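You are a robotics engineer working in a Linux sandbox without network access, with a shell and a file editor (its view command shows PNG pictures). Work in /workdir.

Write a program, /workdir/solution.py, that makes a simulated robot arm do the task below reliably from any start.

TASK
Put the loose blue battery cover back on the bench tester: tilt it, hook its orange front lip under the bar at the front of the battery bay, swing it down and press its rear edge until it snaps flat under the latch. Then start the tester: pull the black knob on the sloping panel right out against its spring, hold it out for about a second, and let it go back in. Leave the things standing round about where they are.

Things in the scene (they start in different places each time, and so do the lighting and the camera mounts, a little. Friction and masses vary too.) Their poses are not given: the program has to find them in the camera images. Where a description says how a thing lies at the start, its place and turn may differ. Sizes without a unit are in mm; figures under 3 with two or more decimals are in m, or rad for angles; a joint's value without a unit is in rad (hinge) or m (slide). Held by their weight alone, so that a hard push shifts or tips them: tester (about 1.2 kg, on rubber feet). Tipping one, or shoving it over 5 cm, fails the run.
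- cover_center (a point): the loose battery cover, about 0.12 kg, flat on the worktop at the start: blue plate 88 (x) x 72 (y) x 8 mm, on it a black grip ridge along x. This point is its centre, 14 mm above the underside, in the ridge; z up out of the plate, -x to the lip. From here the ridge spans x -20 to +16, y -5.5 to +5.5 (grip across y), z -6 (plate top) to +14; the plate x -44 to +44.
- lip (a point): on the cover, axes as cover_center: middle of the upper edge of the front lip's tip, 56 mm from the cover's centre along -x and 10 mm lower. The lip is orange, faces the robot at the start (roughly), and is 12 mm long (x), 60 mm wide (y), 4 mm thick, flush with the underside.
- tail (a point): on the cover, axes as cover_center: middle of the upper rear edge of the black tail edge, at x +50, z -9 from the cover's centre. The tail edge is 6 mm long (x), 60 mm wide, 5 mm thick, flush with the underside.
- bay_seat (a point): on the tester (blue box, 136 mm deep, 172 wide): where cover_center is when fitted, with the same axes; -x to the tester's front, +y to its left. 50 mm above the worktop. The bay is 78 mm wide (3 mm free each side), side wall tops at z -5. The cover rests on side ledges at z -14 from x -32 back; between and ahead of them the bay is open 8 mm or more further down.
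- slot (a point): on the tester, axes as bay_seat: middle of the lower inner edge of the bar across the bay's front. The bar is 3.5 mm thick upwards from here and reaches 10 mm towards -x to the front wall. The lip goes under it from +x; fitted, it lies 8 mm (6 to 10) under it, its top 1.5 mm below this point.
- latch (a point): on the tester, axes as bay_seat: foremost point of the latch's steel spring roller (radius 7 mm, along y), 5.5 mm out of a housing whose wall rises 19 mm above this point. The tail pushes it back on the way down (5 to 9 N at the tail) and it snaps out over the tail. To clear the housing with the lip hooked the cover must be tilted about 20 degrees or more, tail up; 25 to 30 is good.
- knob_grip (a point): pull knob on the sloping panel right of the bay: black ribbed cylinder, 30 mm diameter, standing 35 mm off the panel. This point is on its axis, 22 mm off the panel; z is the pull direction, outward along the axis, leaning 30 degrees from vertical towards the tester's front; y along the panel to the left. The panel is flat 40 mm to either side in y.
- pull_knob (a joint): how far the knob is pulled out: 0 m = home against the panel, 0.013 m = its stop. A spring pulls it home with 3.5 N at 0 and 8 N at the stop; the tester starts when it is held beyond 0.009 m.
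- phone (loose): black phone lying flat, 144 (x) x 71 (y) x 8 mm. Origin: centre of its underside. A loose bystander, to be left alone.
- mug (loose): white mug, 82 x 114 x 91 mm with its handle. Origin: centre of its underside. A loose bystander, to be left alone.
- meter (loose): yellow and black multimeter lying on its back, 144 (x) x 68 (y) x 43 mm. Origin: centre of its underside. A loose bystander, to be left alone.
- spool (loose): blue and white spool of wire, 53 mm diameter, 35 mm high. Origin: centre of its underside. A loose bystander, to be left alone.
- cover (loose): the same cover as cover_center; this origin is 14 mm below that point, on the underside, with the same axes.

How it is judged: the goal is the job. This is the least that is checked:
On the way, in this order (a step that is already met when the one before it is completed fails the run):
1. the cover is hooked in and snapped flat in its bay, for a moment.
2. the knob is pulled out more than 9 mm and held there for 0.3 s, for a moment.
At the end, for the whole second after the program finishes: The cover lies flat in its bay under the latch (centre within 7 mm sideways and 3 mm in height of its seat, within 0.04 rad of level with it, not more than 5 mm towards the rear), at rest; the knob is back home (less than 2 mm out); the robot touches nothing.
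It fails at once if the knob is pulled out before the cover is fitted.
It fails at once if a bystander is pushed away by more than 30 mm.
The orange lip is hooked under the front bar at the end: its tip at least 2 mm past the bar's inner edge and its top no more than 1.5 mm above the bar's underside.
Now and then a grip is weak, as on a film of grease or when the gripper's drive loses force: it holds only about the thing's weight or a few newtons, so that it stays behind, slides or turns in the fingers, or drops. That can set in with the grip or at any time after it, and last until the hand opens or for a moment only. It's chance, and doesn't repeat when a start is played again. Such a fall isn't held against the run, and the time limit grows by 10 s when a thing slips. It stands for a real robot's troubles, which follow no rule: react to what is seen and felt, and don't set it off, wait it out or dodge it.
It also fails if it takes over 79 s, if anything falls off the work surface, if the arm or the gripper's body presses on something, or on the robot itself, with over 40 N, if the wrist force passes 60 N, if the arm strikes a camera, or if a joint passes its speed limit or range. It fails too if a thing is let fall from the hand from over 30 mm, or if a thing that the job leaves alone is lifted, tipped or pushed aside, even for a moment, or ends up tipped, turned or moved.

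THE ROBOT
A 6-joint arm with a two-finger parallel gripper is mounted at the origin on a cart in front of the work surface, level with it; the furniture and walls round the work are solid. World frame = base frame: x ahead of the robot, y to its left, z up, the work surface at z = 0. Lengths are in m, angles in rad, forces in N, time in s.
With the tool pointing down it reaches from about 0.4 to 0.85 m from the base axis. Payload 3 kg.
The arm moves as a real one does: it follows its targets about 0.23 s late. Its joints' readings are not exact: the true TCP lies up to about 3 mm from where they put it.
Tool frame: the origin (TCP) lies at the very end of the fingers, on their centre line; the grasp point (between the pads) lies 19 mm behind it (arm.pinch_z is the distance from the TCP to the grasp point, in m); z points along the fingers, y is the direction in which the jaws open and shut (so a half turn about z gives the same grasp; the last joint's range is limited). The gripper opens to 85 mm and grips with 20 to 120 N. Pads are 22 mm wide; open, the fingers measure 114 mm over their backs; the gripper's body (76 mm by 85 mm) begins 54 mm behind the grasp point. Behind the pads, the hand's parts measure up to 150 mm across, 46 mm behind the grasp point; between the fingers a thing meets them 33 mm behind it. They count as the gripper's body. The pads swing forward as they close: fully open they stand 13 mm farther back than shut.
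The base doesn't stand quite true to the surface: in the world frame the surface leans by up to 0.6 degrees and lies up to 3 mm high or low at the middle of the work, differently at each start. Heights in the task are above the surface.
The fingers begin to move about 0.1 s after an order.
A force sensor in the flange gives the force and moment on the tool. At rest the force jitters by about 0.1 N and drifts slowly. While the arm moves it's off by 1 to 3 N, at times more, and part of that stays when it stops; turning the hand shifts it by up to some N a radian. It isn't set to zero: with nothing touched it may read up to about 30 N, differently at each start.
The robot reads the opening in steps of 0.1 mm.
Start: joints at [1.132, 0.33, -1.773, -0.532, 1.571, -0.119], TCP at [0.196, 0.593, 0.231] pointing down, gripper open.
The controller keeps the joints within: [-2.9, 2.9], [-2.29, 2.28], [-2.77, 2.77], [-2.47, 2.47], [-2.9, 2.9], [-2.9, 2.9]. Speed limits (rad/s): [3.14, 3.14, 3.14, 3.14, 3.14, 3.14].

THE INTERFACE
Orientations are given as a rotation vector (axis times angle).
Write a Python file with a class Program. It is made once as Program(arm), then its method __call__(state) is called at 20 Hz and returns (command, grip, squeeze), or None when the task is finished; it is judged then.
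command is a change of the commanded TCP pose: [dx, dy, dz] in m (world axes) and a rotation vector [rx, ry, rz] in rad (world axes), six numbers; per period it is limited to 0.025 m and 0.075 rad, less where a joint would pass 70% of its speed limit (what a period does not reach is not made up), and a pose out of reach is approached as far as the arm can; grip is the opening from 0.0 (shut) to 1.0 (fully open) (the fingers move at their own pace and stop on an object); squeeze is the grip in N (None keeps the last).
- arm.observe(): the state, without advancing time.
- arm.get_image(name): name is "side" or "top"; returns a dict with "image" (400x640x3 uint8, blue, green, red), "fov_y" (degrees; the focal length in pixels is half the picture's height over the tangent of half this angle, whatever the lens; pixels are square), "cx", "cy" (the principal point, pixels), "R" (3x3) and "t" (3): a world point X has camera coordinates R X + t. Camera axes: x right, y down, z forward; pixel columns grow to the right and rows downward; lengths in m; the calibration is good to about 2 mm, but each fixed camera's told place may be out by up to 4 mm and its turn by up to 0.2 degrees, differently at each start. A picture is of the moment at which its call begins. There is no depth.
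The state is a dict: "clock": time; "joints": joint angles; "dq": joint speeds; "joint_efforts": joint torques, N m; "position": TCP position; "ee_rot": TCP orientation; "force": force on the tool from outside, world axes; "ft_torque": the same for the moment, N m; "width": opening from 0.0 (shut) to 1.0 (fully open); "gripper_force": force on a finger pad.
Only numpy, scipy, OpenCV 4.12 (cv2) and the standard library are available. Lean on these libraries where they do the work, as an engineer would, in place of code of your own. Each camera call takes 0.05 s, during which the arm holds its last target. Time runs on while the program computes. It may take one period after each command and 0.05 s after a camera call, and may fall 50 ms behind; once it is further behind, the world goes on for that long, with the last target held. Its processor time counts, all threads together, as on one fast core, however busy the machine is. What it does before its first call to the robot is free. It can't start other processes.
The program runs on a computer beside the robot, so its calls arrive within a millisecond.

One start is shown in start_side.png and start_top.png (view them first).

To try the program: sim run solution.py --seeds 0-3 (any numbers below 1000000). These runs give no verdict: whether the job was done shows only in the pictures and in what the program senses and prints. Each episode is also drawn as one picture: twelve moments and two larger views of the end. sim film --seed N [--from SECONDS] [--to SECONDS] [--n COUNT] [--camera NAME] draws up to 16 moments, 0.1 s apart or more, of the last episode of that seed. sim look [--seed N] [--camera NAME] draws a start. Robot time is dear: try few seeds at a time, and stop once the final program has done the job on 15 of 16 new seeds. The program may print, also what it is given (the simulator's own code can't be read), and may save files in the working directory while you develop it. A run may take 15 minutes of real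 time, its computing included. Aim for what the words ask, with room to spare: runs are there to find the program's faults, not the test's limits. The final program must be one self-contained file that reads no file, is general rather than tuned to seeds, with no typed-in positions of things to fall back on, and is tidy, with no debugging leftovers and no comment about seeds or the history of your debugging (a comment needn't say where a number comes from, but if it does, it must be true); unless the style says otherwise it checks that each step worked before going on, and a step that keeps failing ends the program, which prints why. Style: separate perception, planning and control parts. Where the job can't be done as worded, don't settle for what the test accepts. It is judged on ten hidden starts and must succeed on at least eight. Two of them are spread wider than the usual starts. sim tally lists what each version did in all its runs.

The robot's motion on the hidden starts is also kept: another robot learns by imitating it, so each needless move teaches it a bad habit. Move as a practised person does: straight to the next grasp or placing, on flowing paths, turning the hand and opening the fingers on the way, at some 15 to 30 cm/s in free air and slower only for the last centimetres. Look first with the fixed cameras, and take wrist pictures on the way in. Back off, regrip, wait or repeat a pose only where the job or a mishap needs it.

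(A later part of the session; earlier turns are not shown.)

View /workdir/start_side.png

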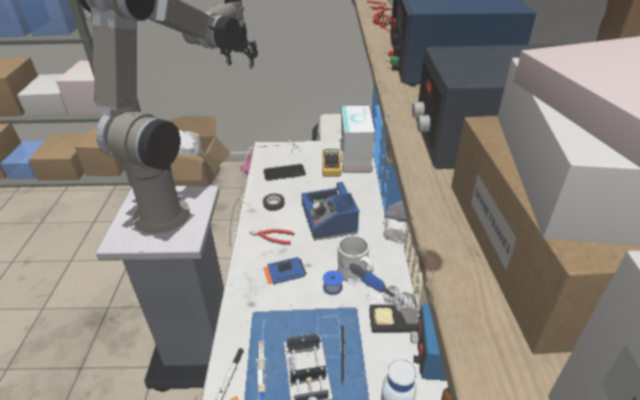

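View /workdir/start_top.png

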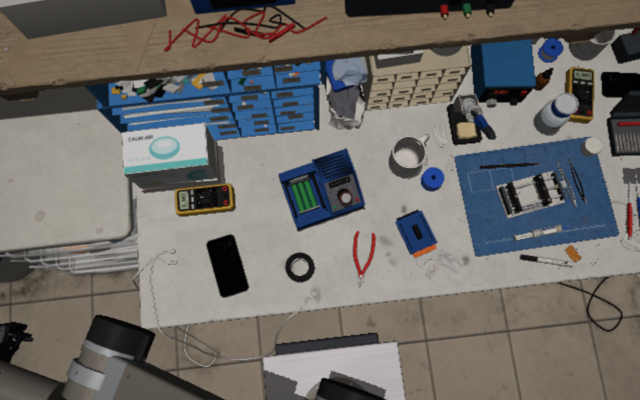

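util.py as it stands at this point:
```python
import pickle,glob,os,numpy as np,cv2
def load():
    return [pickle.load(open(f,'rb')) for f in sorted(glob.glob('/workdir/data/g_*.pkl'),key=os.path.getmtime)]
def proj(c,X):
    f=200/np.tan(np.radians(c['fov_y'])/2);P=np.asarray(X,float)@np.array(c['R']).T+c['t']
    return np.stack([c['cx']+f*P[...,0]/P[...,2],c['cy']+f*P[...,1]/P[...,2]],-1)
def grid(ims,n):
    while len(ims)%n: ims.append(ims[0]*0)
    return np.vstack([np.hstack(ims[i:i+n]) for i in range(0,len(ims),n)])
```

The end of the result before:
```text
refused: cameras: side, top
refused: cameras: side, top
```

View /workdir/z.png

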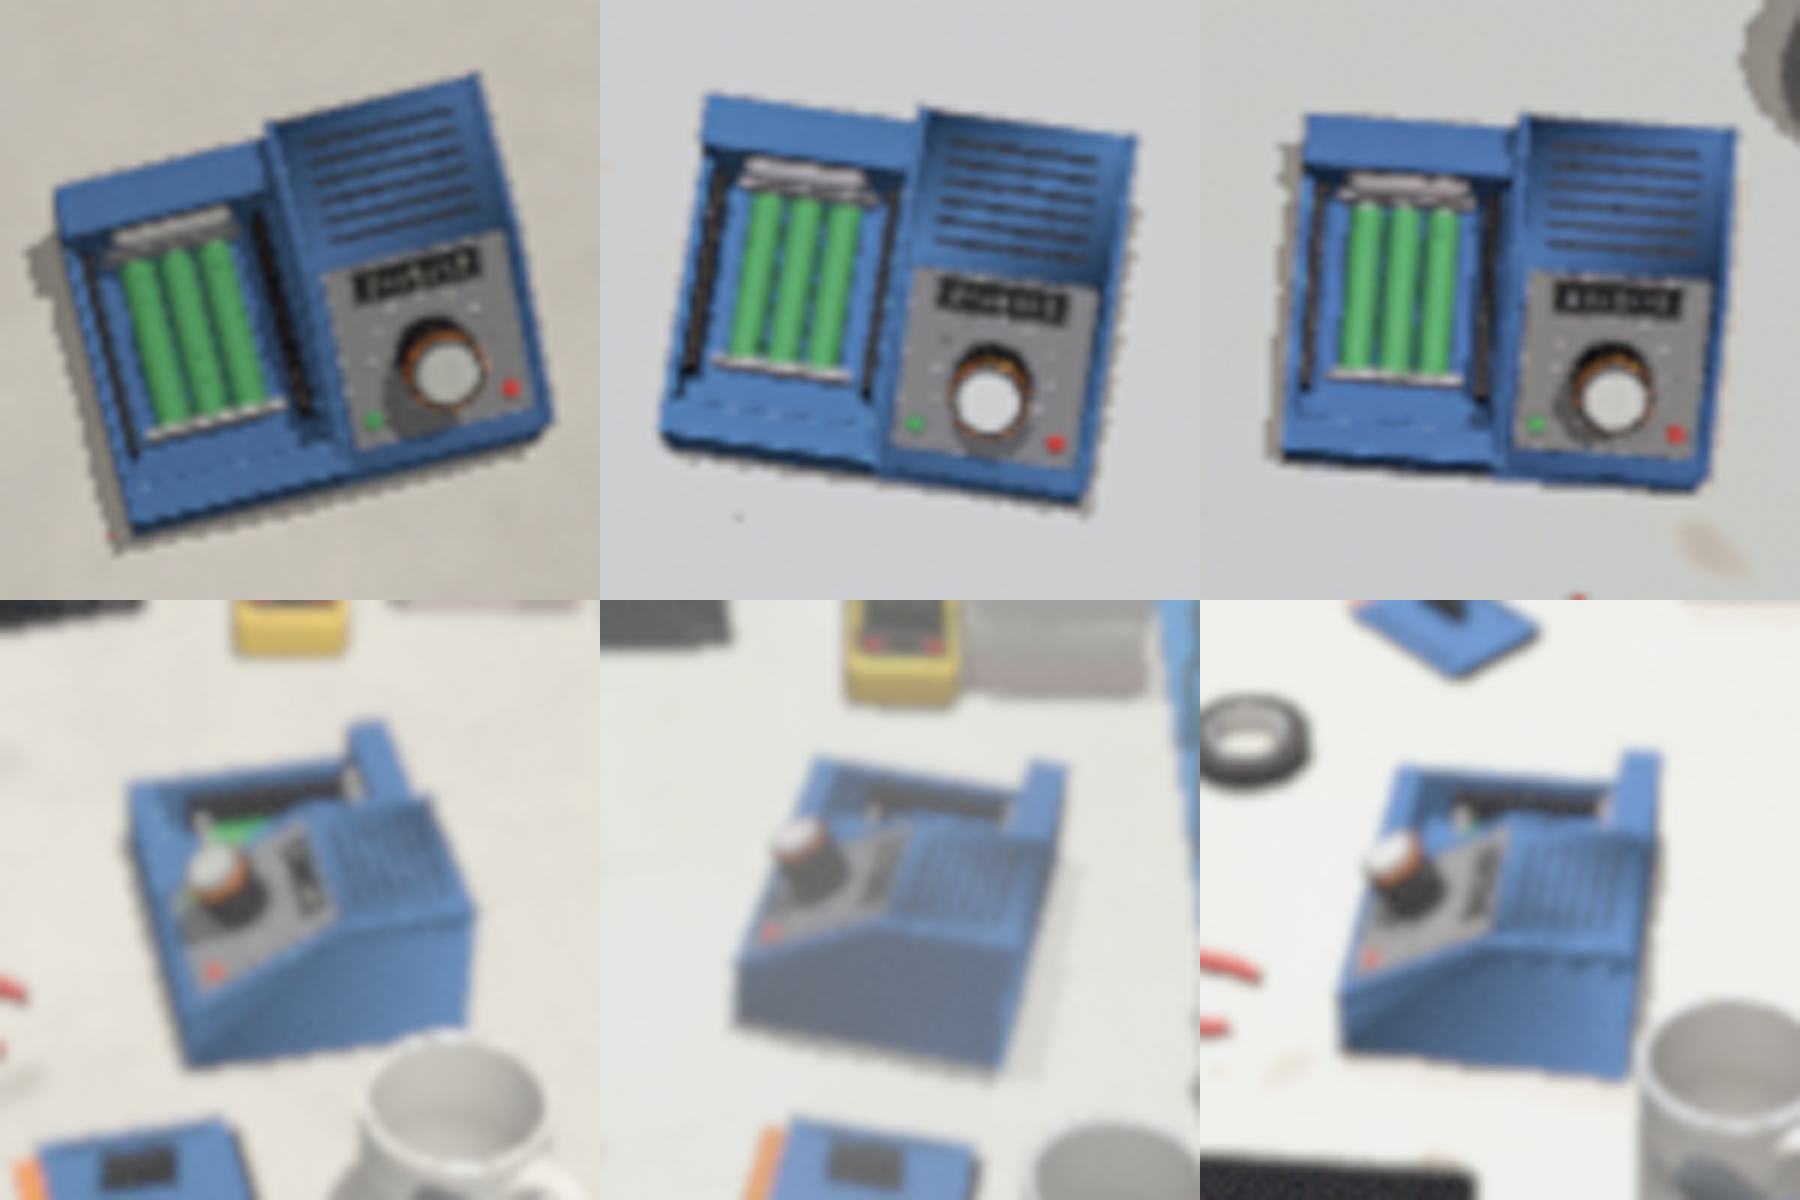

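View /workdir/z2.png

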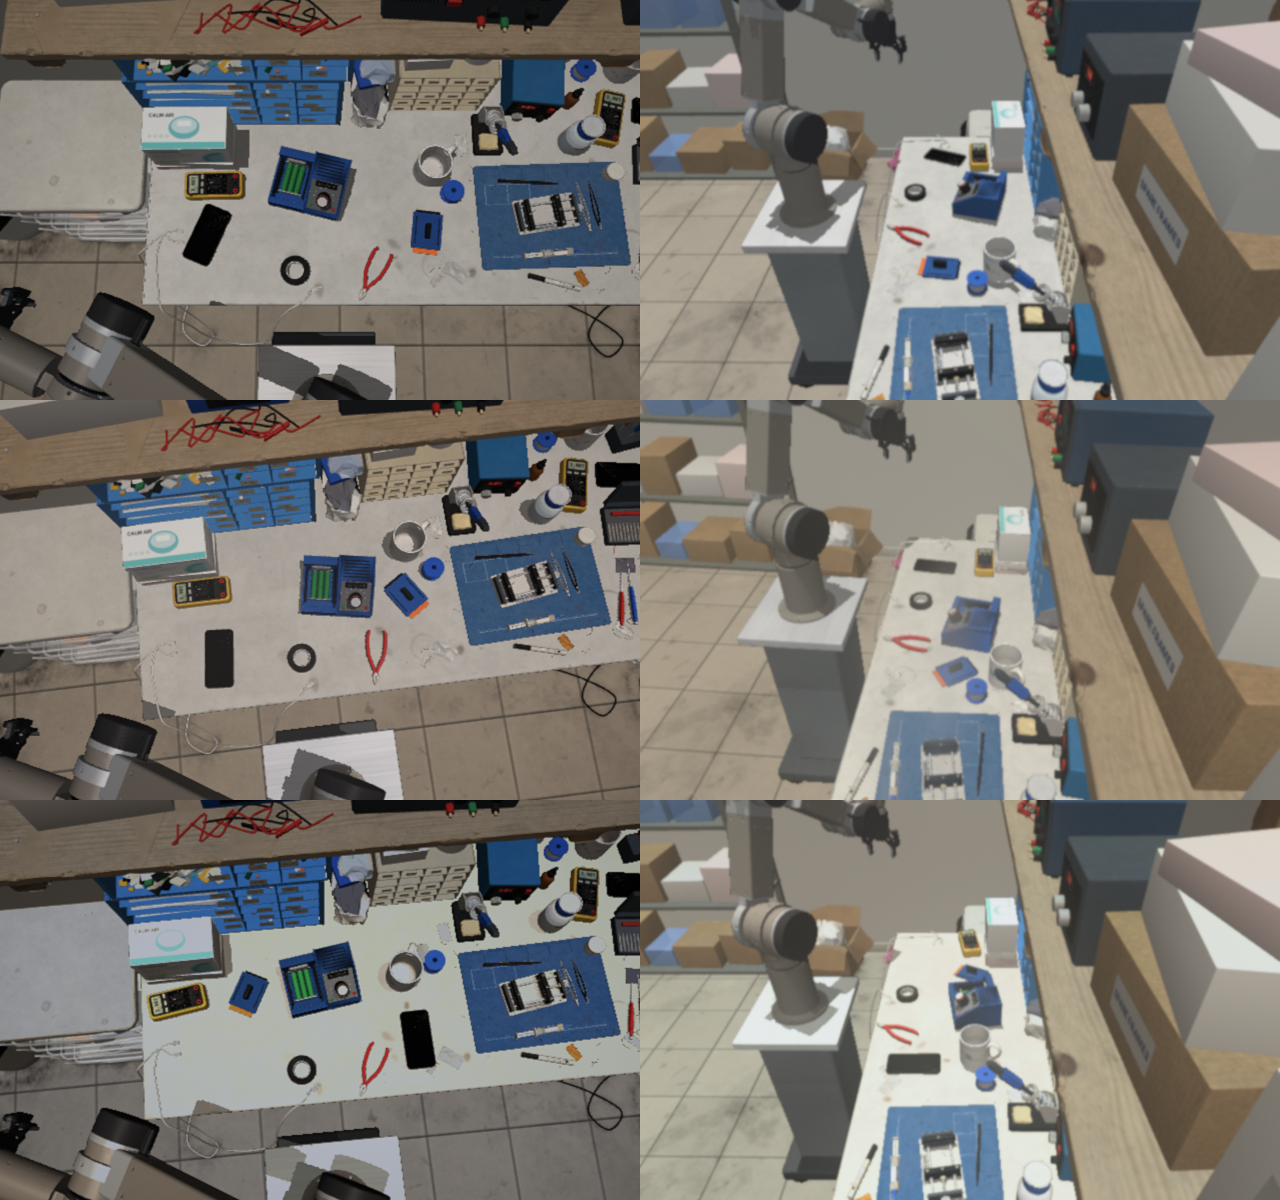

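```bash
cd /workdir; cat > tri.py <<'E'
from util import *
D=load()
def ray(c,p):
    f=200/np.tan(np.radians(c['fov_y'])/2);R=np.array(c['R']);d=R.T@[(p[0]-c['cx'])/f,(p[1]-c['cy'])/f,1]
    return -R.T@c['t'],d/np.linalg.norm(d)
def tri(d,a,b):
    A=0;B=0
    for c,p in ((d['top'][0],a),(d['side'][0],b)):
        o,v=ray(c,p);M=np.eye(3)-np.outer(v,v);A=A+M;B=B+M@o
    return np.linalg.solve(A,B)*1000
T=lambda x,y:(266+(x-600+.5)/6-.5,135+(y+.5)/6-.5)
S=lambda x,y:(287+(x-600+.5)/6-.5,155+(y-600+.5)/6-.5)
pts=dict(fl=((660,430),(818,757)),hous_rl=((708,95),(1068,765)),hous_fl=((703,143),(1030,761)),con_rr=((1137,137),(1028,950)),con_fr=((1088,490),(735,962)),con_rl=((920,107),(1058,845)),cap=((989,402),(797,838)),red=((1055,444),(770,932)),pan_tr=((1098,283),(877,912)),pan_tl=((917,268),(912,830)))
P={k:tri(D[4],T(*a),S(*b)) for k,(a,b) in pts.items()}
v=P['hous_rl']-P['fl'];y=np.arctan2(v[1],v[0]);print(np.degrees(y),P['fl'])
R=np.array([[np.cos(y),np.sin(y),0],[-np.sin(y),np.cos(y),0],[0,0,1]])
for k in P: print(k,(R@(P[k]-P['fl'])+[-64,45,-5]).round(1))
E
python3 tri.py
```

```text
-12.218264169404188 [489.81433337  98.28309338  44.56317816]
fl [-64.  45.  -5.]
hous_rl [69.3 45.  15.8]
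hous_fl [49.5 44.  15.3]
con_rr [  74.6 -125.2   31.3]
con_fr [ -63.9 -126.3   -5.4]
con_rl [ 75.  -39.2  27.9]
cap [-44.2 -83.3  42.4]
red [ -49.8 -111.     4.4]
pan_tr [   6.7 -119.6   37.1]
pan_tl [  6.3 -48.3  31.2]
```

```bash
cd /workdir; cat > fitshape.py <<'E'
from util import *
from scipy.optimize import least_squares
import sys
D=load()
def prism(poly,off,name):
    poly=np.array(poly,float);off=np.array(off,float);top=poly+off;c=(poly.mean(0)+top.mean(0))/2
    F=[poly,top]+[np.array([poly[i-1],poly[i],top[i],top[i-1]]) for i in range(len(poly))]
    out=[]
    for f in F:
        n=np.cross(f[1]-f[0],f[2]-f[1]);n/=np.linalg.norm(n)
        if n@(f.mean(0)-c)<0:n=-n
        out.append((f,n))
    return out
def box(x0,x1,y0,y1,z0,z1): return prism([(x0,y0,z0),(x1,y0,z0),(x1,y1,z0),(x0,y1,z0)],(0,0,z1-z0),'')
def flat(x0,x1,y0,y1,z): return [(np.array([(x0,y0,z),(x1,y0,z),(x1,y1,z),(x0,y1,z)],float),np.array([0,0,1.]))]
S0=dict(xf=-64,xr=72,yl=45,yr=-127,zb=-47,hx=52,hz=16,yc=-43,zcf=-8,zt=31,p0=5,p1=80,py0=-122,py1=-48,ks=42,ky=-84,kr=12,bx0=-25,bx1=35,bz=-26,bp=16,bw=6,fz=-30,ly=32,lx=-32,rx=46.5,rz=3,ry=25,d0=62,d1=76,dy=26)
def model(s):
    g=type('o',(),s);F=[]
    F+=box(g.xf,g.xr,g.yc,g.yl,g.zb,g.fz)
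    for k in (-1,0,1):F+=flat(g.bx0,g.bx1,k*g.bp-g.bw,k*g.bp+g.bw,g.bz)
    F+=box(g.xf,g.xr,39,g.yl,g.fz,-5)+box(g.hx,g.xr,-39,39,g.fz,-5)
    F+=box(g.lx,g.hx,g.ly,39,g.fz,-14)+box(g.lx,g.hx,-39,-g.ly,g.fz,-14)
    F+=flat(g.rx,g.hx,-g.ry,g.ry,g.rz)
    F+=box(g.xf,-58,-39,39,g.fz,-5)+flat(-58,-48,-39,39,-5)+box(g.xf,g.xr,g.yc,-39,g.fz,-5)
    F+=box(g.hx,g.xr,g.yc,g.yl,-5,g.hz)
    xs=g.xf+(g.zt-g.zcf)/np.tan(np.pi/6)
    F+=prism([(x,g.yr,z) for x,z in [(g.xf,g.zb),(g.xf,g.zcf),(xs,g.zt),(g.xr,g.zt),(g.xr,g.zb)]],(0,g.yc-g.yr,0),'')
    u=np.array([.866,0,.5]);n=np.array([-.5,0,.866]);o=np.array([g.xf,0,g.zcf]);Y=np.array([0,1.,0])
    q=lambda a,b,c,d:[(np.array([o+u*s_+Y*y for s_,y in [(a,c),(b,c),(b,d),(a,d)]]),n)]
    F+=q(g.p0,g.p1,g.py0,g.py1)
    a=np.arange(12)*np.pi/6;c=o+u*g.ks+Y*g.ky;ring=np.outer(np.cos(a),u)+np.outer(np.sin(a),Y)
    F+=prism(c+15.3*ring,n*31,'')+prism(c+15.3*ring+n*31,n*4,'')+[(c+g.kr*ring+n*35.5,n)]
    return F
SS=6
def labels(F,c,pose,roi):
    x,y,z,a=pose;R=np.array([[np.cos(a),-np.sin(a),0],[np.sin(a),np.cos(a),0],[0,0,1]]);t=np.array([x,y,z])
    eye=R.T@(-np.array(c['R']).T@c['t']*1000-t)
    L=np.zeros((roi[3]*SS,roi[2]*SS),np.uint8)
    for i,(f,n) in enumerate(F):
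        if n@(eye-f[0])>0:
            p=(proj(c,(f@R.T+t)/1000)-roi[:2]+.5)*SS-.5
            cv2.fillConvexPoly(L,np.round(p*16).astype(np.int32),i+1,8,4)
    return L
def feat(im):
    im=im.astype(np.float32);b,g,r=cv2.split(im);return cv2.merge([b-r,g-(b+r)/2,(b+g+r)*.08])
def draw(L,col,sig):
    I=cv2.resize(col[L],None,fx=1/SS,fy=1/SS,interpolation=cv2.INTER_AREA);return cv2.GaussianBlur(I,(0,0),sig)
def colours(L,I,sig):
    n=np.maximum(np.bincount(L.ravel(),minlength=256),1);col=np.zeros((256,3),np.float32)
    for _ in range(5):
        r=cv2.resize(I-draw(L,col,sig),None,fx=SS,fy=SS,interpolation=cv2.INTER_NEAREST)
        col+=np.stack([np.bincount(L.ravel(),r[...,k].ravel(),256)/(n+SS*SS) for k in range(3)],1).astype(np.float32)
    return col
SIG=dict(top=.6,side=1.1)
def init(d):
    c=d['top'][0];im=c['image'].astype(int);m=((im[...,1]-np.maximum(im[...,0],im[...,2]))>25).astype(np.uint8);m[:110]=0
    m2=cv2.morphologyEx(m,cv2.MORPH_CLOSE,np.ones((5,5)));n,l,st,ce=cv2.connectedComponentsWithStats(m2);k=1+st[1:,4].argmax()
    v,u=np.nonzero((l==k)&(m>0));f=200/np.tan(np.radians(c['fov_y'])/2);R=np.array(c['R']);r=np.c_[(u-c['cx'])/f,(v-c['cy'])/f,u*0+1]@R;o=-R.T@c['t'];P=(o+r*((.024-o[2])/r[:,2:]))[:,:2]*1000
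    w,V=np.linalg.eigh(np.cov(P.T));a=np.arctan(V[1,1]/V[0,1]);p=P.mean(0)-5*np.array([np.cos(a),np.sin(a)])
    return np.array([*p,50,a])
if __name__=='__main__':
  s=dict(S0);keys=[k for k in s if k not in ('hx',)]
  V=[]
  for d in D:
    p=init(d)
    for n in ('top','side'):
        c=d[n][0];ce=proj(c,[p[0]/1000,p[1]/1000-.04,.04]).astype(int);roi=np.array([ce[0]-55,ce[1]-55,110,110])
        V.append(dict(n=n,c=c,roi=roi,p=p.copy(),I=feat(c['image'][roi[1]:roi[1]+110,roi[0]:roi[0]+110])))
  for it in range(22):
    F=model(s);ks=keys if it>=5 else []
    Fs=[(model({**s,k:s[k]+.7}),model({**s,k:s[k]-.7})) for k in ks]
    N=len(ks)+3*len(V);H=np.zeros((N,N));g=np.zeros(N);tot=0
    for j,v in enumerate(V):
        sig=SIG[v['n']];L=labels(F,v['c'],v['p'],v['roi']);col=colours(L,v['I'],sig);M=draw(L,col,sig);r=v['I']-M;v['M']=M;v['L']=L
        near=cv2.dilate((L[::SS,::SS]>0).astype(np.uint8),np.ones((5,5)))
        w=(near/(1+(r**2).sum(2)/15**2))[...,None]**.5;J=[]
        R_=lambda F,p:draw(labels(F,v['c'],p,v['roi']),col,sig)
        for a,b in Fs:J.append((R_(a,v['p'])-R_(b,v['p']))/1.4)
        for e in ([.7,0,0,0],[0,.7,0,0],[0,0,0,.007]):J.append((R_(F,v['p']+e)-R_(F,v['p']-e))/1.4)
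        J=np.array([(x*w).ravel() for x in J]).astype(float);idx=list(range(len(ks)))+[len(ks)+3*j+i for i in range(3)]
        H[np.ix_(idx,idx)]+=J@J.T;g[idx]+=J@(r*w).ravel();tot+=((r*w)**2).sum()
    dx=np.linalg.solve(H+np.eye(N)*300,g)*1.4
    for k,x in zip(ks,dx):s[k]+=np.clip(x,-2,2)
    for j,v in enumerate(V):
        e=dx[len(ks)+3*j:][:3];v['p']+=[e[0],e[1],0,e[2]*.01]
    print(it,tot,flush=True)
  print({k:round(float(x),1) for k,x in s.items()})
  for a,b in zip(V[::2],V[1::2]):print(a['p'].round(3),((b['p']-a['p'])*[1,1,1,57.3]).round(2))
  pickle.dump((s,[v['p'] for v in V]),open('shape.pkl','wb'))
  out=[]
  for v in V[:2]+V[8:12]:
    r=v['roi'];im=(255*(v['c']['image'][r[1]:r[1]+110,r[0]:r[0]+110]/255)**.6).astype(np.uint8);im=cv2.resize(im,None,fx=SS,fy=SS,interpolation=cv2.INTER_CUBIC);L=v['L']
    im[(L!=np.roll(L,1,0))|(L!=np.roll(L,1,1))]=(0,255,255);out.append(im)
  cv2.imwrite('z.png',grid(out[::2]+out[1::2],3))
E
time python3 fitshape.py
```

View /workdir/z.png

```text
0 7.7898445e+06
1 7.3152165e+06
2 7.033622e+06
3 6.8632115e+06
4 6.7653495e+06
5 6.6819145e+06
6 5.748326e+06
7 5.3893165e+06
8 5.271124e+06
9 5.2124775e+06
10 5.1857025e+06
11 5.167745e+06
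12 5.159316e+06
13 5.151711e+06
14 5.152138e+06
15 5.152064e+06
16 5.1493825e+06
17 5.146844e+06
18 5.1439235e+06
19 5.143695e+06
20 5.1456485e+06
21 5.146715e+06
{'xf': -66.5, 'xr': 68.4, 'yl': 43.1, 'yr': -129.7, 'zb': -44.1, 'hx': 52.0, 'hz': 14.0, 'yc': -42.4, 'zcf': -8.5, 'zt': 33.9, 'p0': 8.5, 'p1': 82.9, 'py0': -122.8, 'py1': -50.2, 'ks': 43.6, 'ky': -86.2, 'kr': 13.0, 'bx0': -31.0, 'bx1': 44.5, 'bz': -26.2, 'bp': 15.8, 'bw': 6.6, 'fz': -43.6, 'ly': 33.4, 'lx': -35.4, 'rx': 46.4, 'rz': 7.4, 'ry': 45.0, 'd0': 62.0, 'd1': 76.0, 'dy': 26.0}
[ 5.01956e+02 -1.22110e+01  5.00000e+01  2.23000e-01] [ 4.56 -6.99  0.    0.26]
[ 5.31262e+02  4.65660e+01  5.00000e+01 -2.05000e-01] [-4.22  5.36  0.    1.45]
[ 5.43368e+02  8.24730e+01  5.00000e+01 -2.45000e-01] [-6.22  6.39  0.    0.97]
[5.03356e+02 3.55710e+01 5.00000e+01 1.10000e-01] [ 1.06 -3.94  0.    0.35]
[ 5.43409e+02  4.26850e+01  5.00000e+01 -2.13000e-01] [ 2.41  1.29  0.   -0.2 ]
[ 4.8835e+02 -3.7879e+01  5.0000e+01 -1.1100e-01] [-0.47  1.96  0.    0.55]
[ 5.59396e+02 -3.96730e+01  5.00000e+01 -6.00000e-02] [0.74 5.65 0.   0.36]
[ 5.71189e+02 -1.58220e+01  5.00000e+01 -1.38000e-01] [-5.61  2.84  0.    0.74]
[ 5.12701e+02 -2.40890e+01  5.00000e+01 -1.77000e-01] [-1.62  7.21  0.    0.11]
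[ 4.86867e+02  3.81310e+01  5.00000e+01 -1.84000e-01] [-9.82  0.67  0.   -0.25]
[5.2573e+02 3.0654e+01 5.0000e+01 1.4300e-01] [-0.   -5.08  0.    0.86]
[ 5.16401e+02  1.24831e+02  5.00000e+01 -2.37000e-01] [ 6.44  2.31  0.   -0.34]

real	6m21.830s
user	8m10.234s
sys	0m8.482s
```

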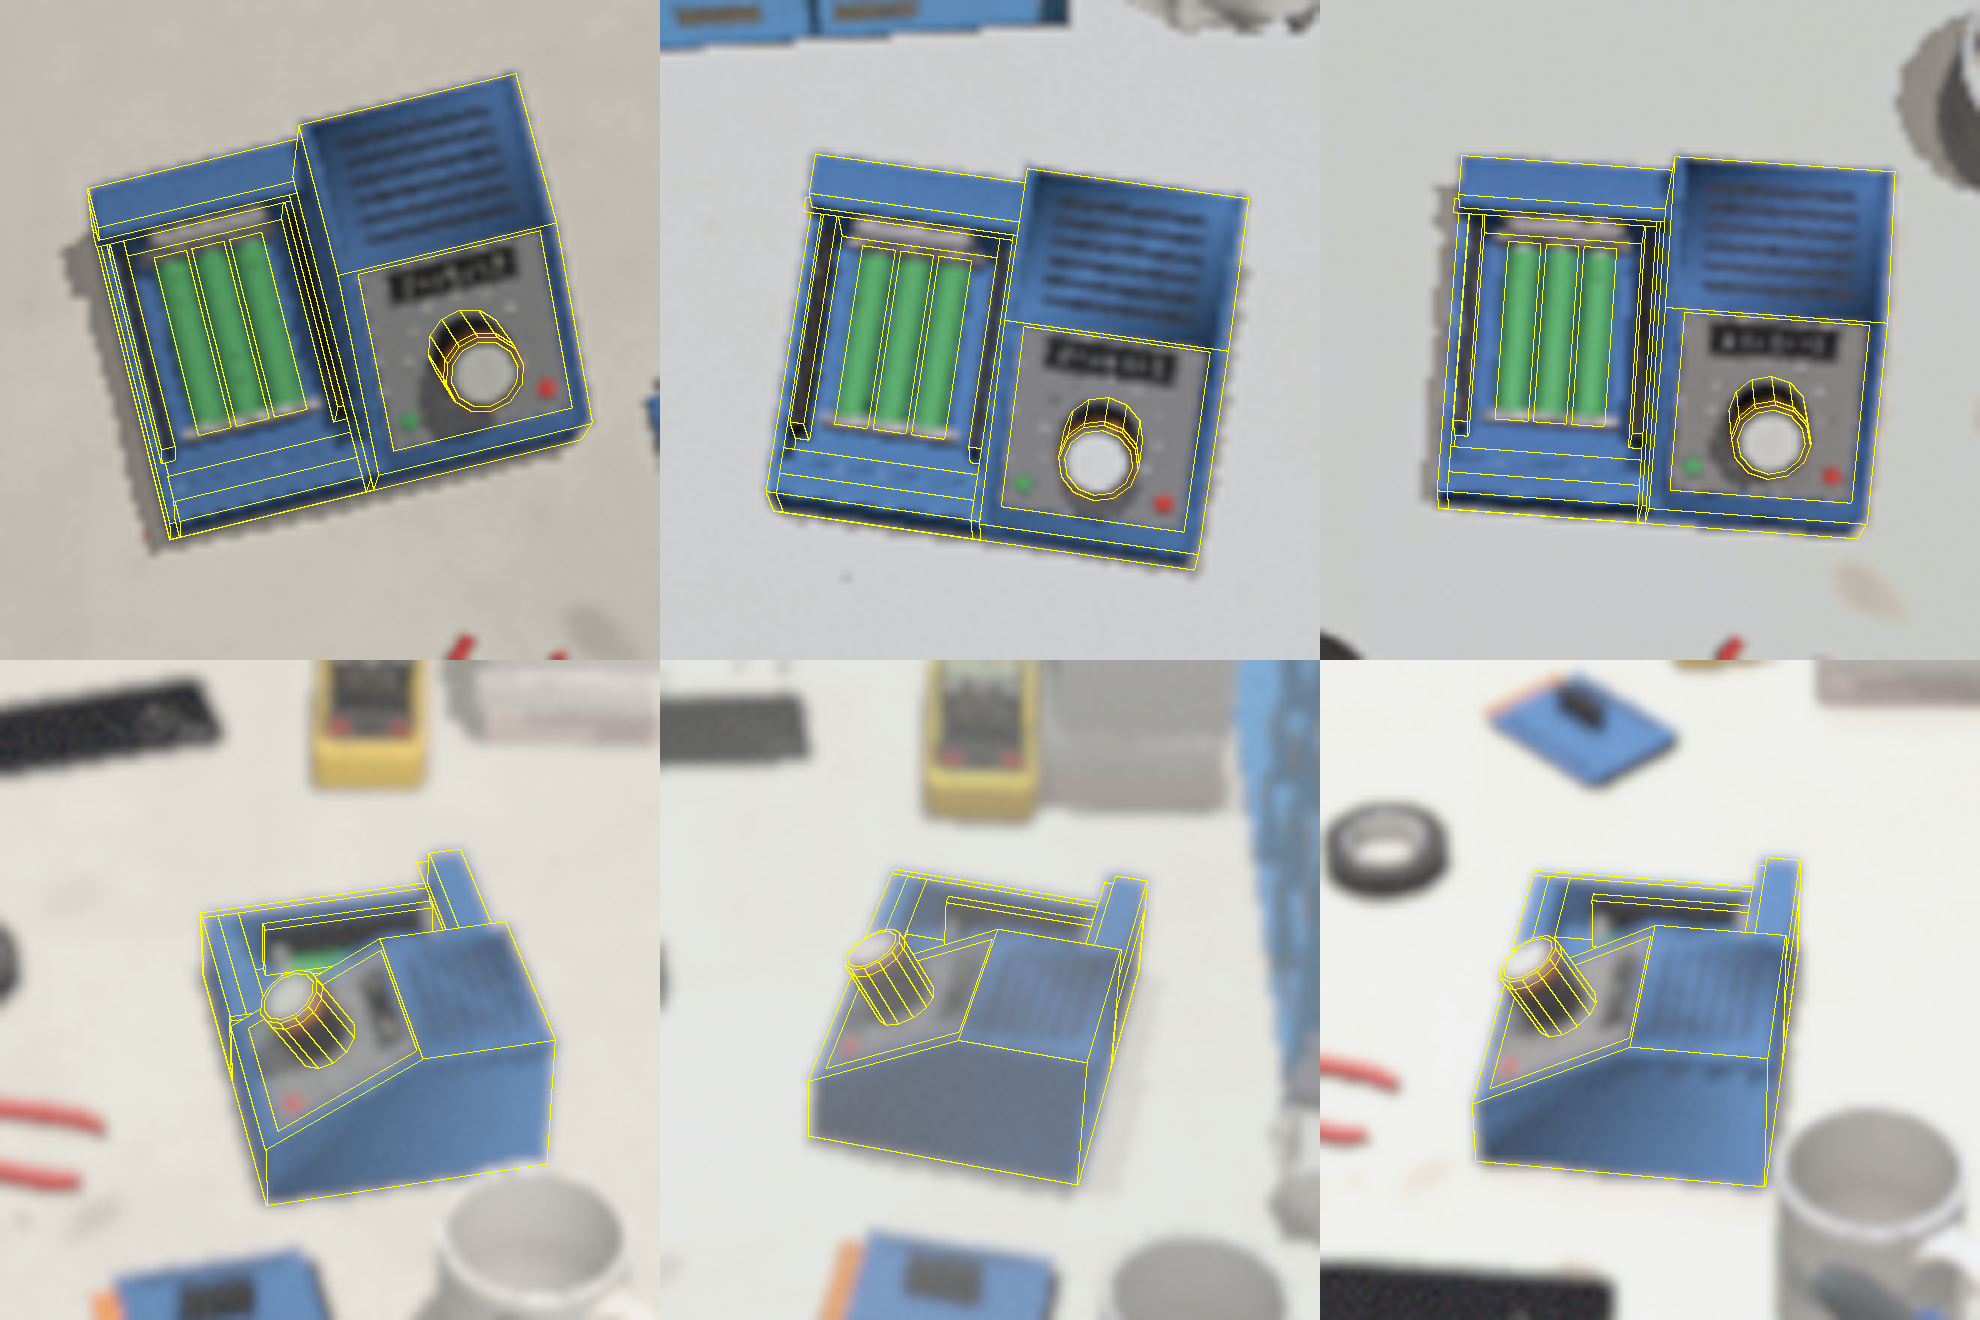

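```bash
cd /workdir; cat > percep.py <<'E'
import numpy as np, cv2
from scipy.spatial.transform import Rotation
MM=1e-3
class Pose:
    def __init__(self, p=(0, 0, 0), R=None):
        self.p = np.array(p, float)
        self.R = np.eye(3) if R is None else R
    def __mul__(self, other):
        return Pose(self.apply(other.p), self.R @ other.R)
    def apply(self, points):
        return np.asarray(points) @ self.R.T + self.p
    def inv(self):
        return Pose(-self.R.T @ self.p, self.R.T)
    def moved(self, shift=(0,0,0), turn=(0,0,0)):
        return Pose(self.p + shift, rot(turn) @ self.R)
    @property
    def yaw(self):
        return np.arctan2(self.R[1, 0], self.R[0, 0])
def rot(v): return Rotation.from_rotvec(v).as_matrix()
def rotvec(R): return Rotation.from_matrix(R).as_rotvec()
def prism(base, rise):
    base = np.array(base, float) * MM
    top = base + np.array(rise) * MM
    centre = (base.mean(0) + top.mean(0)) / 2
    sides = [np.array([base[i - 1], base[i], top[i], top[i - 1]]) for i in range(len(base))]
    faces = []
    for corners in [base, top] + sides:
        n = np.cross(corners[1] - corners[0], corners[2] - corners[1])
        faces.append((corners, n * np.sign(n @ (corners[0] - centre))))
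    return faces
def box(x0, x1, y0, y1, z0, z1):
    return prism([(x0, y0, z0), (x1, y0, z0), (x1, y1, z0), (x0, y1, z0)], (0, 0, z1 - z0))
def patch(corners):
    c=np.array(corners,float)*MM
    return [(c,np.cross(c[1]-c[0],c[2]-c[1]))]
def flat(x0,x1,y0,y1,z): return patch([(x0,y0,z),(x1,y0,z),(x1,y1,z),(x0,y1,z)])
def tester_faces():
    F=box(-64,72,-43,43,-44,-40)
    for y in (-16,0,16): F+=flat(-28,44,y-6.5,y+6.5,-26)
    F+=box(-64,72,39,43,-40,-5)+box(53,72,-39,39,-40,-5)
    F+=box(-32,53,33,39,-40,-14)+box(-32,53,-39,-33,-40,-14)+flat(46.5,53,-25,25,0)
    F+=box(-64,-58,-39,39,-40,-5)+flat(-58,-48,-39,39,-5)+box(-64,72,-43,-39,-40,-5)+box(53,72,-43,43,-5,14)
    F+=prism([(x,-129,z) for x,z in [(-64,-44),(-64,-9),(10.5,34),(72,34),(72,-44)]],(0,86,0))
    u=np.array([.866,0,.5]);n=np.array([-.5,0,.866]);Y=np.array([0,1.,0]);c=np.array([-25.7,-86,13.1])
    F+=patch([c+s*u+y*Y for s,y in [(-35,-36),(39,-36),(39,36),(-35,36)]])
    a=np.arange(10)*np.pi/5;ring=np.outer(np.cos(a),u)+np.outer(np.sin(a),Y)
    F+=prism(c+15.4*ring,35*n)+patch(c+13*ring+35.5*n)
    return F
TESTER=tester_faces()
COVER=box(-56,-44,-30,30,-14,-10)+box(44,50,-30,30,-14,-9)+box(-44,44,-36,36,-14,-6)+box(-20,16,-5.5,5.5,-6,14)
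BLUR=dict(top=.6,side=1.1)
SS=4
class View:
    def __init__(self,name,shot):
        self.name=name;self.image=shot['image'];self.R=np.array(shot['R']);self.t=np.array(shot['t'])
        self.f=200/np.tan(np.radians(shot['fov_y'])/2);self.c=np.array([shot['cx'],shot['cy']]);self.eye=-self.R.T@self.t
    def project(self,X):
        P=X@self.R.T+self.t
        return self.c+self.f*P[...,:2]/P[...,2:]
    def on_plane(self,px,z):
        r=np.c_[(px-self.c)/self.f,np.ones(len(px))]@self.R
        return self.eye+r*(z-self.eye[2])/r[:,2:]
def features(im):
    b,g,r=cv2.split(im.astype(np.float32));return cv2.merge([b-r,g-(b+r)/2,(b+g+r)*.08])
def paint(view,faces,pose,lo,size):
    L=np.zeros((size[1]*SS,size[0]*SS),np.uint8);eye=pose.inv().apply(view.eye);k=0
    for c,n in faces:
        if n@(eye-c[0])>0:
            k+=1;p=(view.project(pose.apply(c))-lo+.5)*SS-.5
            cv2.fillConvexPoly(L,np.round(p*16).astype(np.int32),k,8,4)
    return L,k+1
def normal_eq(view,faces,pose,dbg=None):
    pts=pose.apply(np.vstack([c for c,_ in faces]));px=view.project(pts)
    lo=np.maximum(px.min(0).astype(int)-4,0);hi=np.minimum(px.max(0).astype(int)+6,(640,400));w,h=hi-lo
    L,n=paint(view,faces,pose,lo,(w,h))
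    idx=np.arange(h*w).reshape(h,w).repeat(SS,0).repeat(SS,1)
    cov=np.bincount((idx*n+L).ravel(),minlength=h*w*n).astype(np.float32).reshape(h,w,n)/SS**2
    cov=cv2.GaussianBlur(cov,(0,0),BLUR[view.name]).reshape(-1,n)
    I=features(view.image[lo[1]:hi[1],lo[0]:hi[0]]).reshape(-1,3)
    near=cv2.dilate((L[::SS,::SS]>0).astype(np.uint8),np.ones((7,7))).ravel().astype(np.float32);wt=near
    for _ in range(2):
        A=cov*wt[:,None];col=np.linalg.solve(A.T@cov+.05*np.eye(n),A.T@I).astype(np.float32);M=cov@col;r=I-M
        wt=near/(1+(r**2).sum(1)/15**2)
    gy,gx=np.gradient(M.reshape(h,w,3),axis=(0,1))
    grid=np.c_[np.mgrid[:h,:w][::-1].reshape(2,-1).T+lo,np.ones(h*w)]
    J=[];A=np.linalg.pinv(np.c_[px,np.ones(len(px))])
    for e in np.eye(6)*1e-4:
        flow=grid@(A@(view.project(pts+e[:3]+np.cross(e[3:],pts-pose.p))-px))/1e-4
        J.append((-(gx.reshape(-1,3)*flow[:,:1]+gy.reshape(-1,3)*flow[:,1:])*np.sqrt(wt)[:,None]).ravel())
    J=np.array(J)
    return J@J.T,J@(r*np.sqrt(wt)[:,None]).ravel()
def fit(view,faces,pose,n=8):
    B=np.eye(6)[[0,1,5]]
    for _ in range(n):
        H,g=normal_eq(view,faces,pose);d=B.T@np.linalg.solve(B@H@B.T,B@g);pose=pose.moved(d[:3],d[3:])
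    return pose
def blobs(view,mask,z):
    n,l=cv2.connectedComponents(cv2.morphologyEx(mask.astype(np.uint8),cv2.MORPH_CLOSE,np.ones((5,5))))
    v,u=np.nonzero(mask);k=l[v,u];P=view.on_plane(np.c_[u,v],z)
    for i in range(1,n):
        Q=P[k==i]
        if len(Q)>25:
            w,V=np.linalg.eigh(np.cov(Q[:,:2].T));yield Q.mean(0),np.sqrt(12*w[::-1]),np.arctan2(V[1,1],V[0,1])
def rough_tester(view):
    b,g,r=cv2.split(view.image.astype(int))
    c,s,a=min(blobs(view,g-np.maximum(b,r)>20,.024),key=lambda x:np.abs(x[1]-[.070,.046]).sum())
    a=np.arctan(np.tan(a));return Pose(c,rot([0,0,a]))*Pose([-.007,0,.026])
def rough_cover(view):
    b,g,r=cv2.split(view.image.astype(int));blue=b-r>25;best=[]
    for c,s,a in blobs(view,(r-b>55)&(r>1.15*g)&(g>b+10),.004):
        for t in (a+np.pi/2,a-np.pi/2):
            p=Pose(c,rot([0,0,t]))*Pose([.05,0,.01]);q=view.project(p.apply([(x*MM,y*MM,-.006) for x in (-35,-15,15,35) for y in (-20,20)])).round().astype(int).clip(0,(639,399))
            best.append((blue[q[:,1],q[:,0]].mean()-20*np.abs(s-[.06,.012]).sum(),p))
    return max(best,key=lambda x:x[0])[1]
E
cat > t1.py <<'E'
from util import *
from percep import *
import time
np.set_printoptions(precision=1,suppress=True)
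for d in load():
    T,S=View('top',d['top'][0]),View('side',d['side'][0]);t0=time.time()
    for F,p0 in ((TESTER,rough_tester(T)),(COVER,rough_cover(T))):
        a=fit(T,F,p0);b=fit(S,F,a,12);a2=fit(T,F,a)
        print(a.p[:2]*1e3,round(np.degrees(a.yaw),1),(a2.p-a.p)[:2]*1e3,(b.p-a.p)[:2]*1e3,round(np.degrees(b.yaw-a.yaw),1),end=' | ')
    print(round(time.time()-t0,2))
E
OMP_NUM_THREADS=1 python3 t1.py
```

```text
[498.6 -13.1] 12.9 [-0.1 -0. ] [ 4.9 -7.3] 0.1 | [ 448.4 -224.6] 13.6 [0.1 0. ] [ 4.6 -7.5] 0.1 | 0.43
[527.9  47.1] -11.6 [-0.1  0. ] [-3.9  4.6] 1.3 | [ 473.1 -277.5] -3.7 [-0.1 -0. ] [ 0.6 -3.4] -0.1 | 0.31
[539.9  83.2] -13.8 [-0.  0.] [-5.7  5.4] 0.7 | [ 421.8 -243.9] -7.1 [0. 0.] [-2.9 -0.5] -0.3 | 0.4
[500.   35.1] 6.5 [-0.3 -0. ] [ 1.2 -4.5] 0.2 | [ 408.6 -192.3] 40.7 [ 0. -0.] [ 2.1 -3.7] 0.4 | 0.32
[540.2  43.2] -12.1 [-0.2  0. ] [1.8 0.1] 0.1 | [ 519.2 -176.3] -9.7 [-0.1  0. ] [ 4.  -3.4] -0.2 | 0.37
[485.5 -37.7] -6.4 [-0.7  0.1] [-1.3  1.5] 1.0 | [443.2 195.3] -45.7 [-0. -0.] [-2.5  2. ] -0.3 | 0.32
[556.  -39.6] -3.3 [-0.  0.] [1.1 5.5] 0.3 | [513.9 166.9] -27.7 [-0. -0.] [3.6 4.1] -1.6 | 0.3
[567.9 -15.5] -7.7 [-0.1  0. ] [-5.8  2. ] 1.2 | [ 413.6 -188.5] 33.8 [-0. -0.] [-0.3 -1.8] -0.3 | 0.37
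[509.3 -23.7] -10.0 [-0.1  0. ] [-2.   6.3] 0.6 | [ 471.7 -234.9] 33.1 [0.  0.1] [-1.2  2.2] -0.3 | 0.33
[483.3  38.6] -10.4 [-0.1  0. ] [-9.5 -0.5] -0.4 | [389.5 274.6] 20.3 [-0.1 -0. ] [-6.8  0.9] 0.8 | 0.35
[522.5  30. ] 8.3 [-0.1  0. ] [ 0.2 -5.5] 0.7 | [529.  167.4] -27.7 [ 0. -0.] [  2.9 -11.1] -3.5 | 0.38
[512.9 125.5] -13.3 [-0.2  0. ] [5.7 2. ] 0.1 | [391.9 241.4] -35.6 [-0. -0.] [ 5.7 -2.4] -0.3 | 0.31
```

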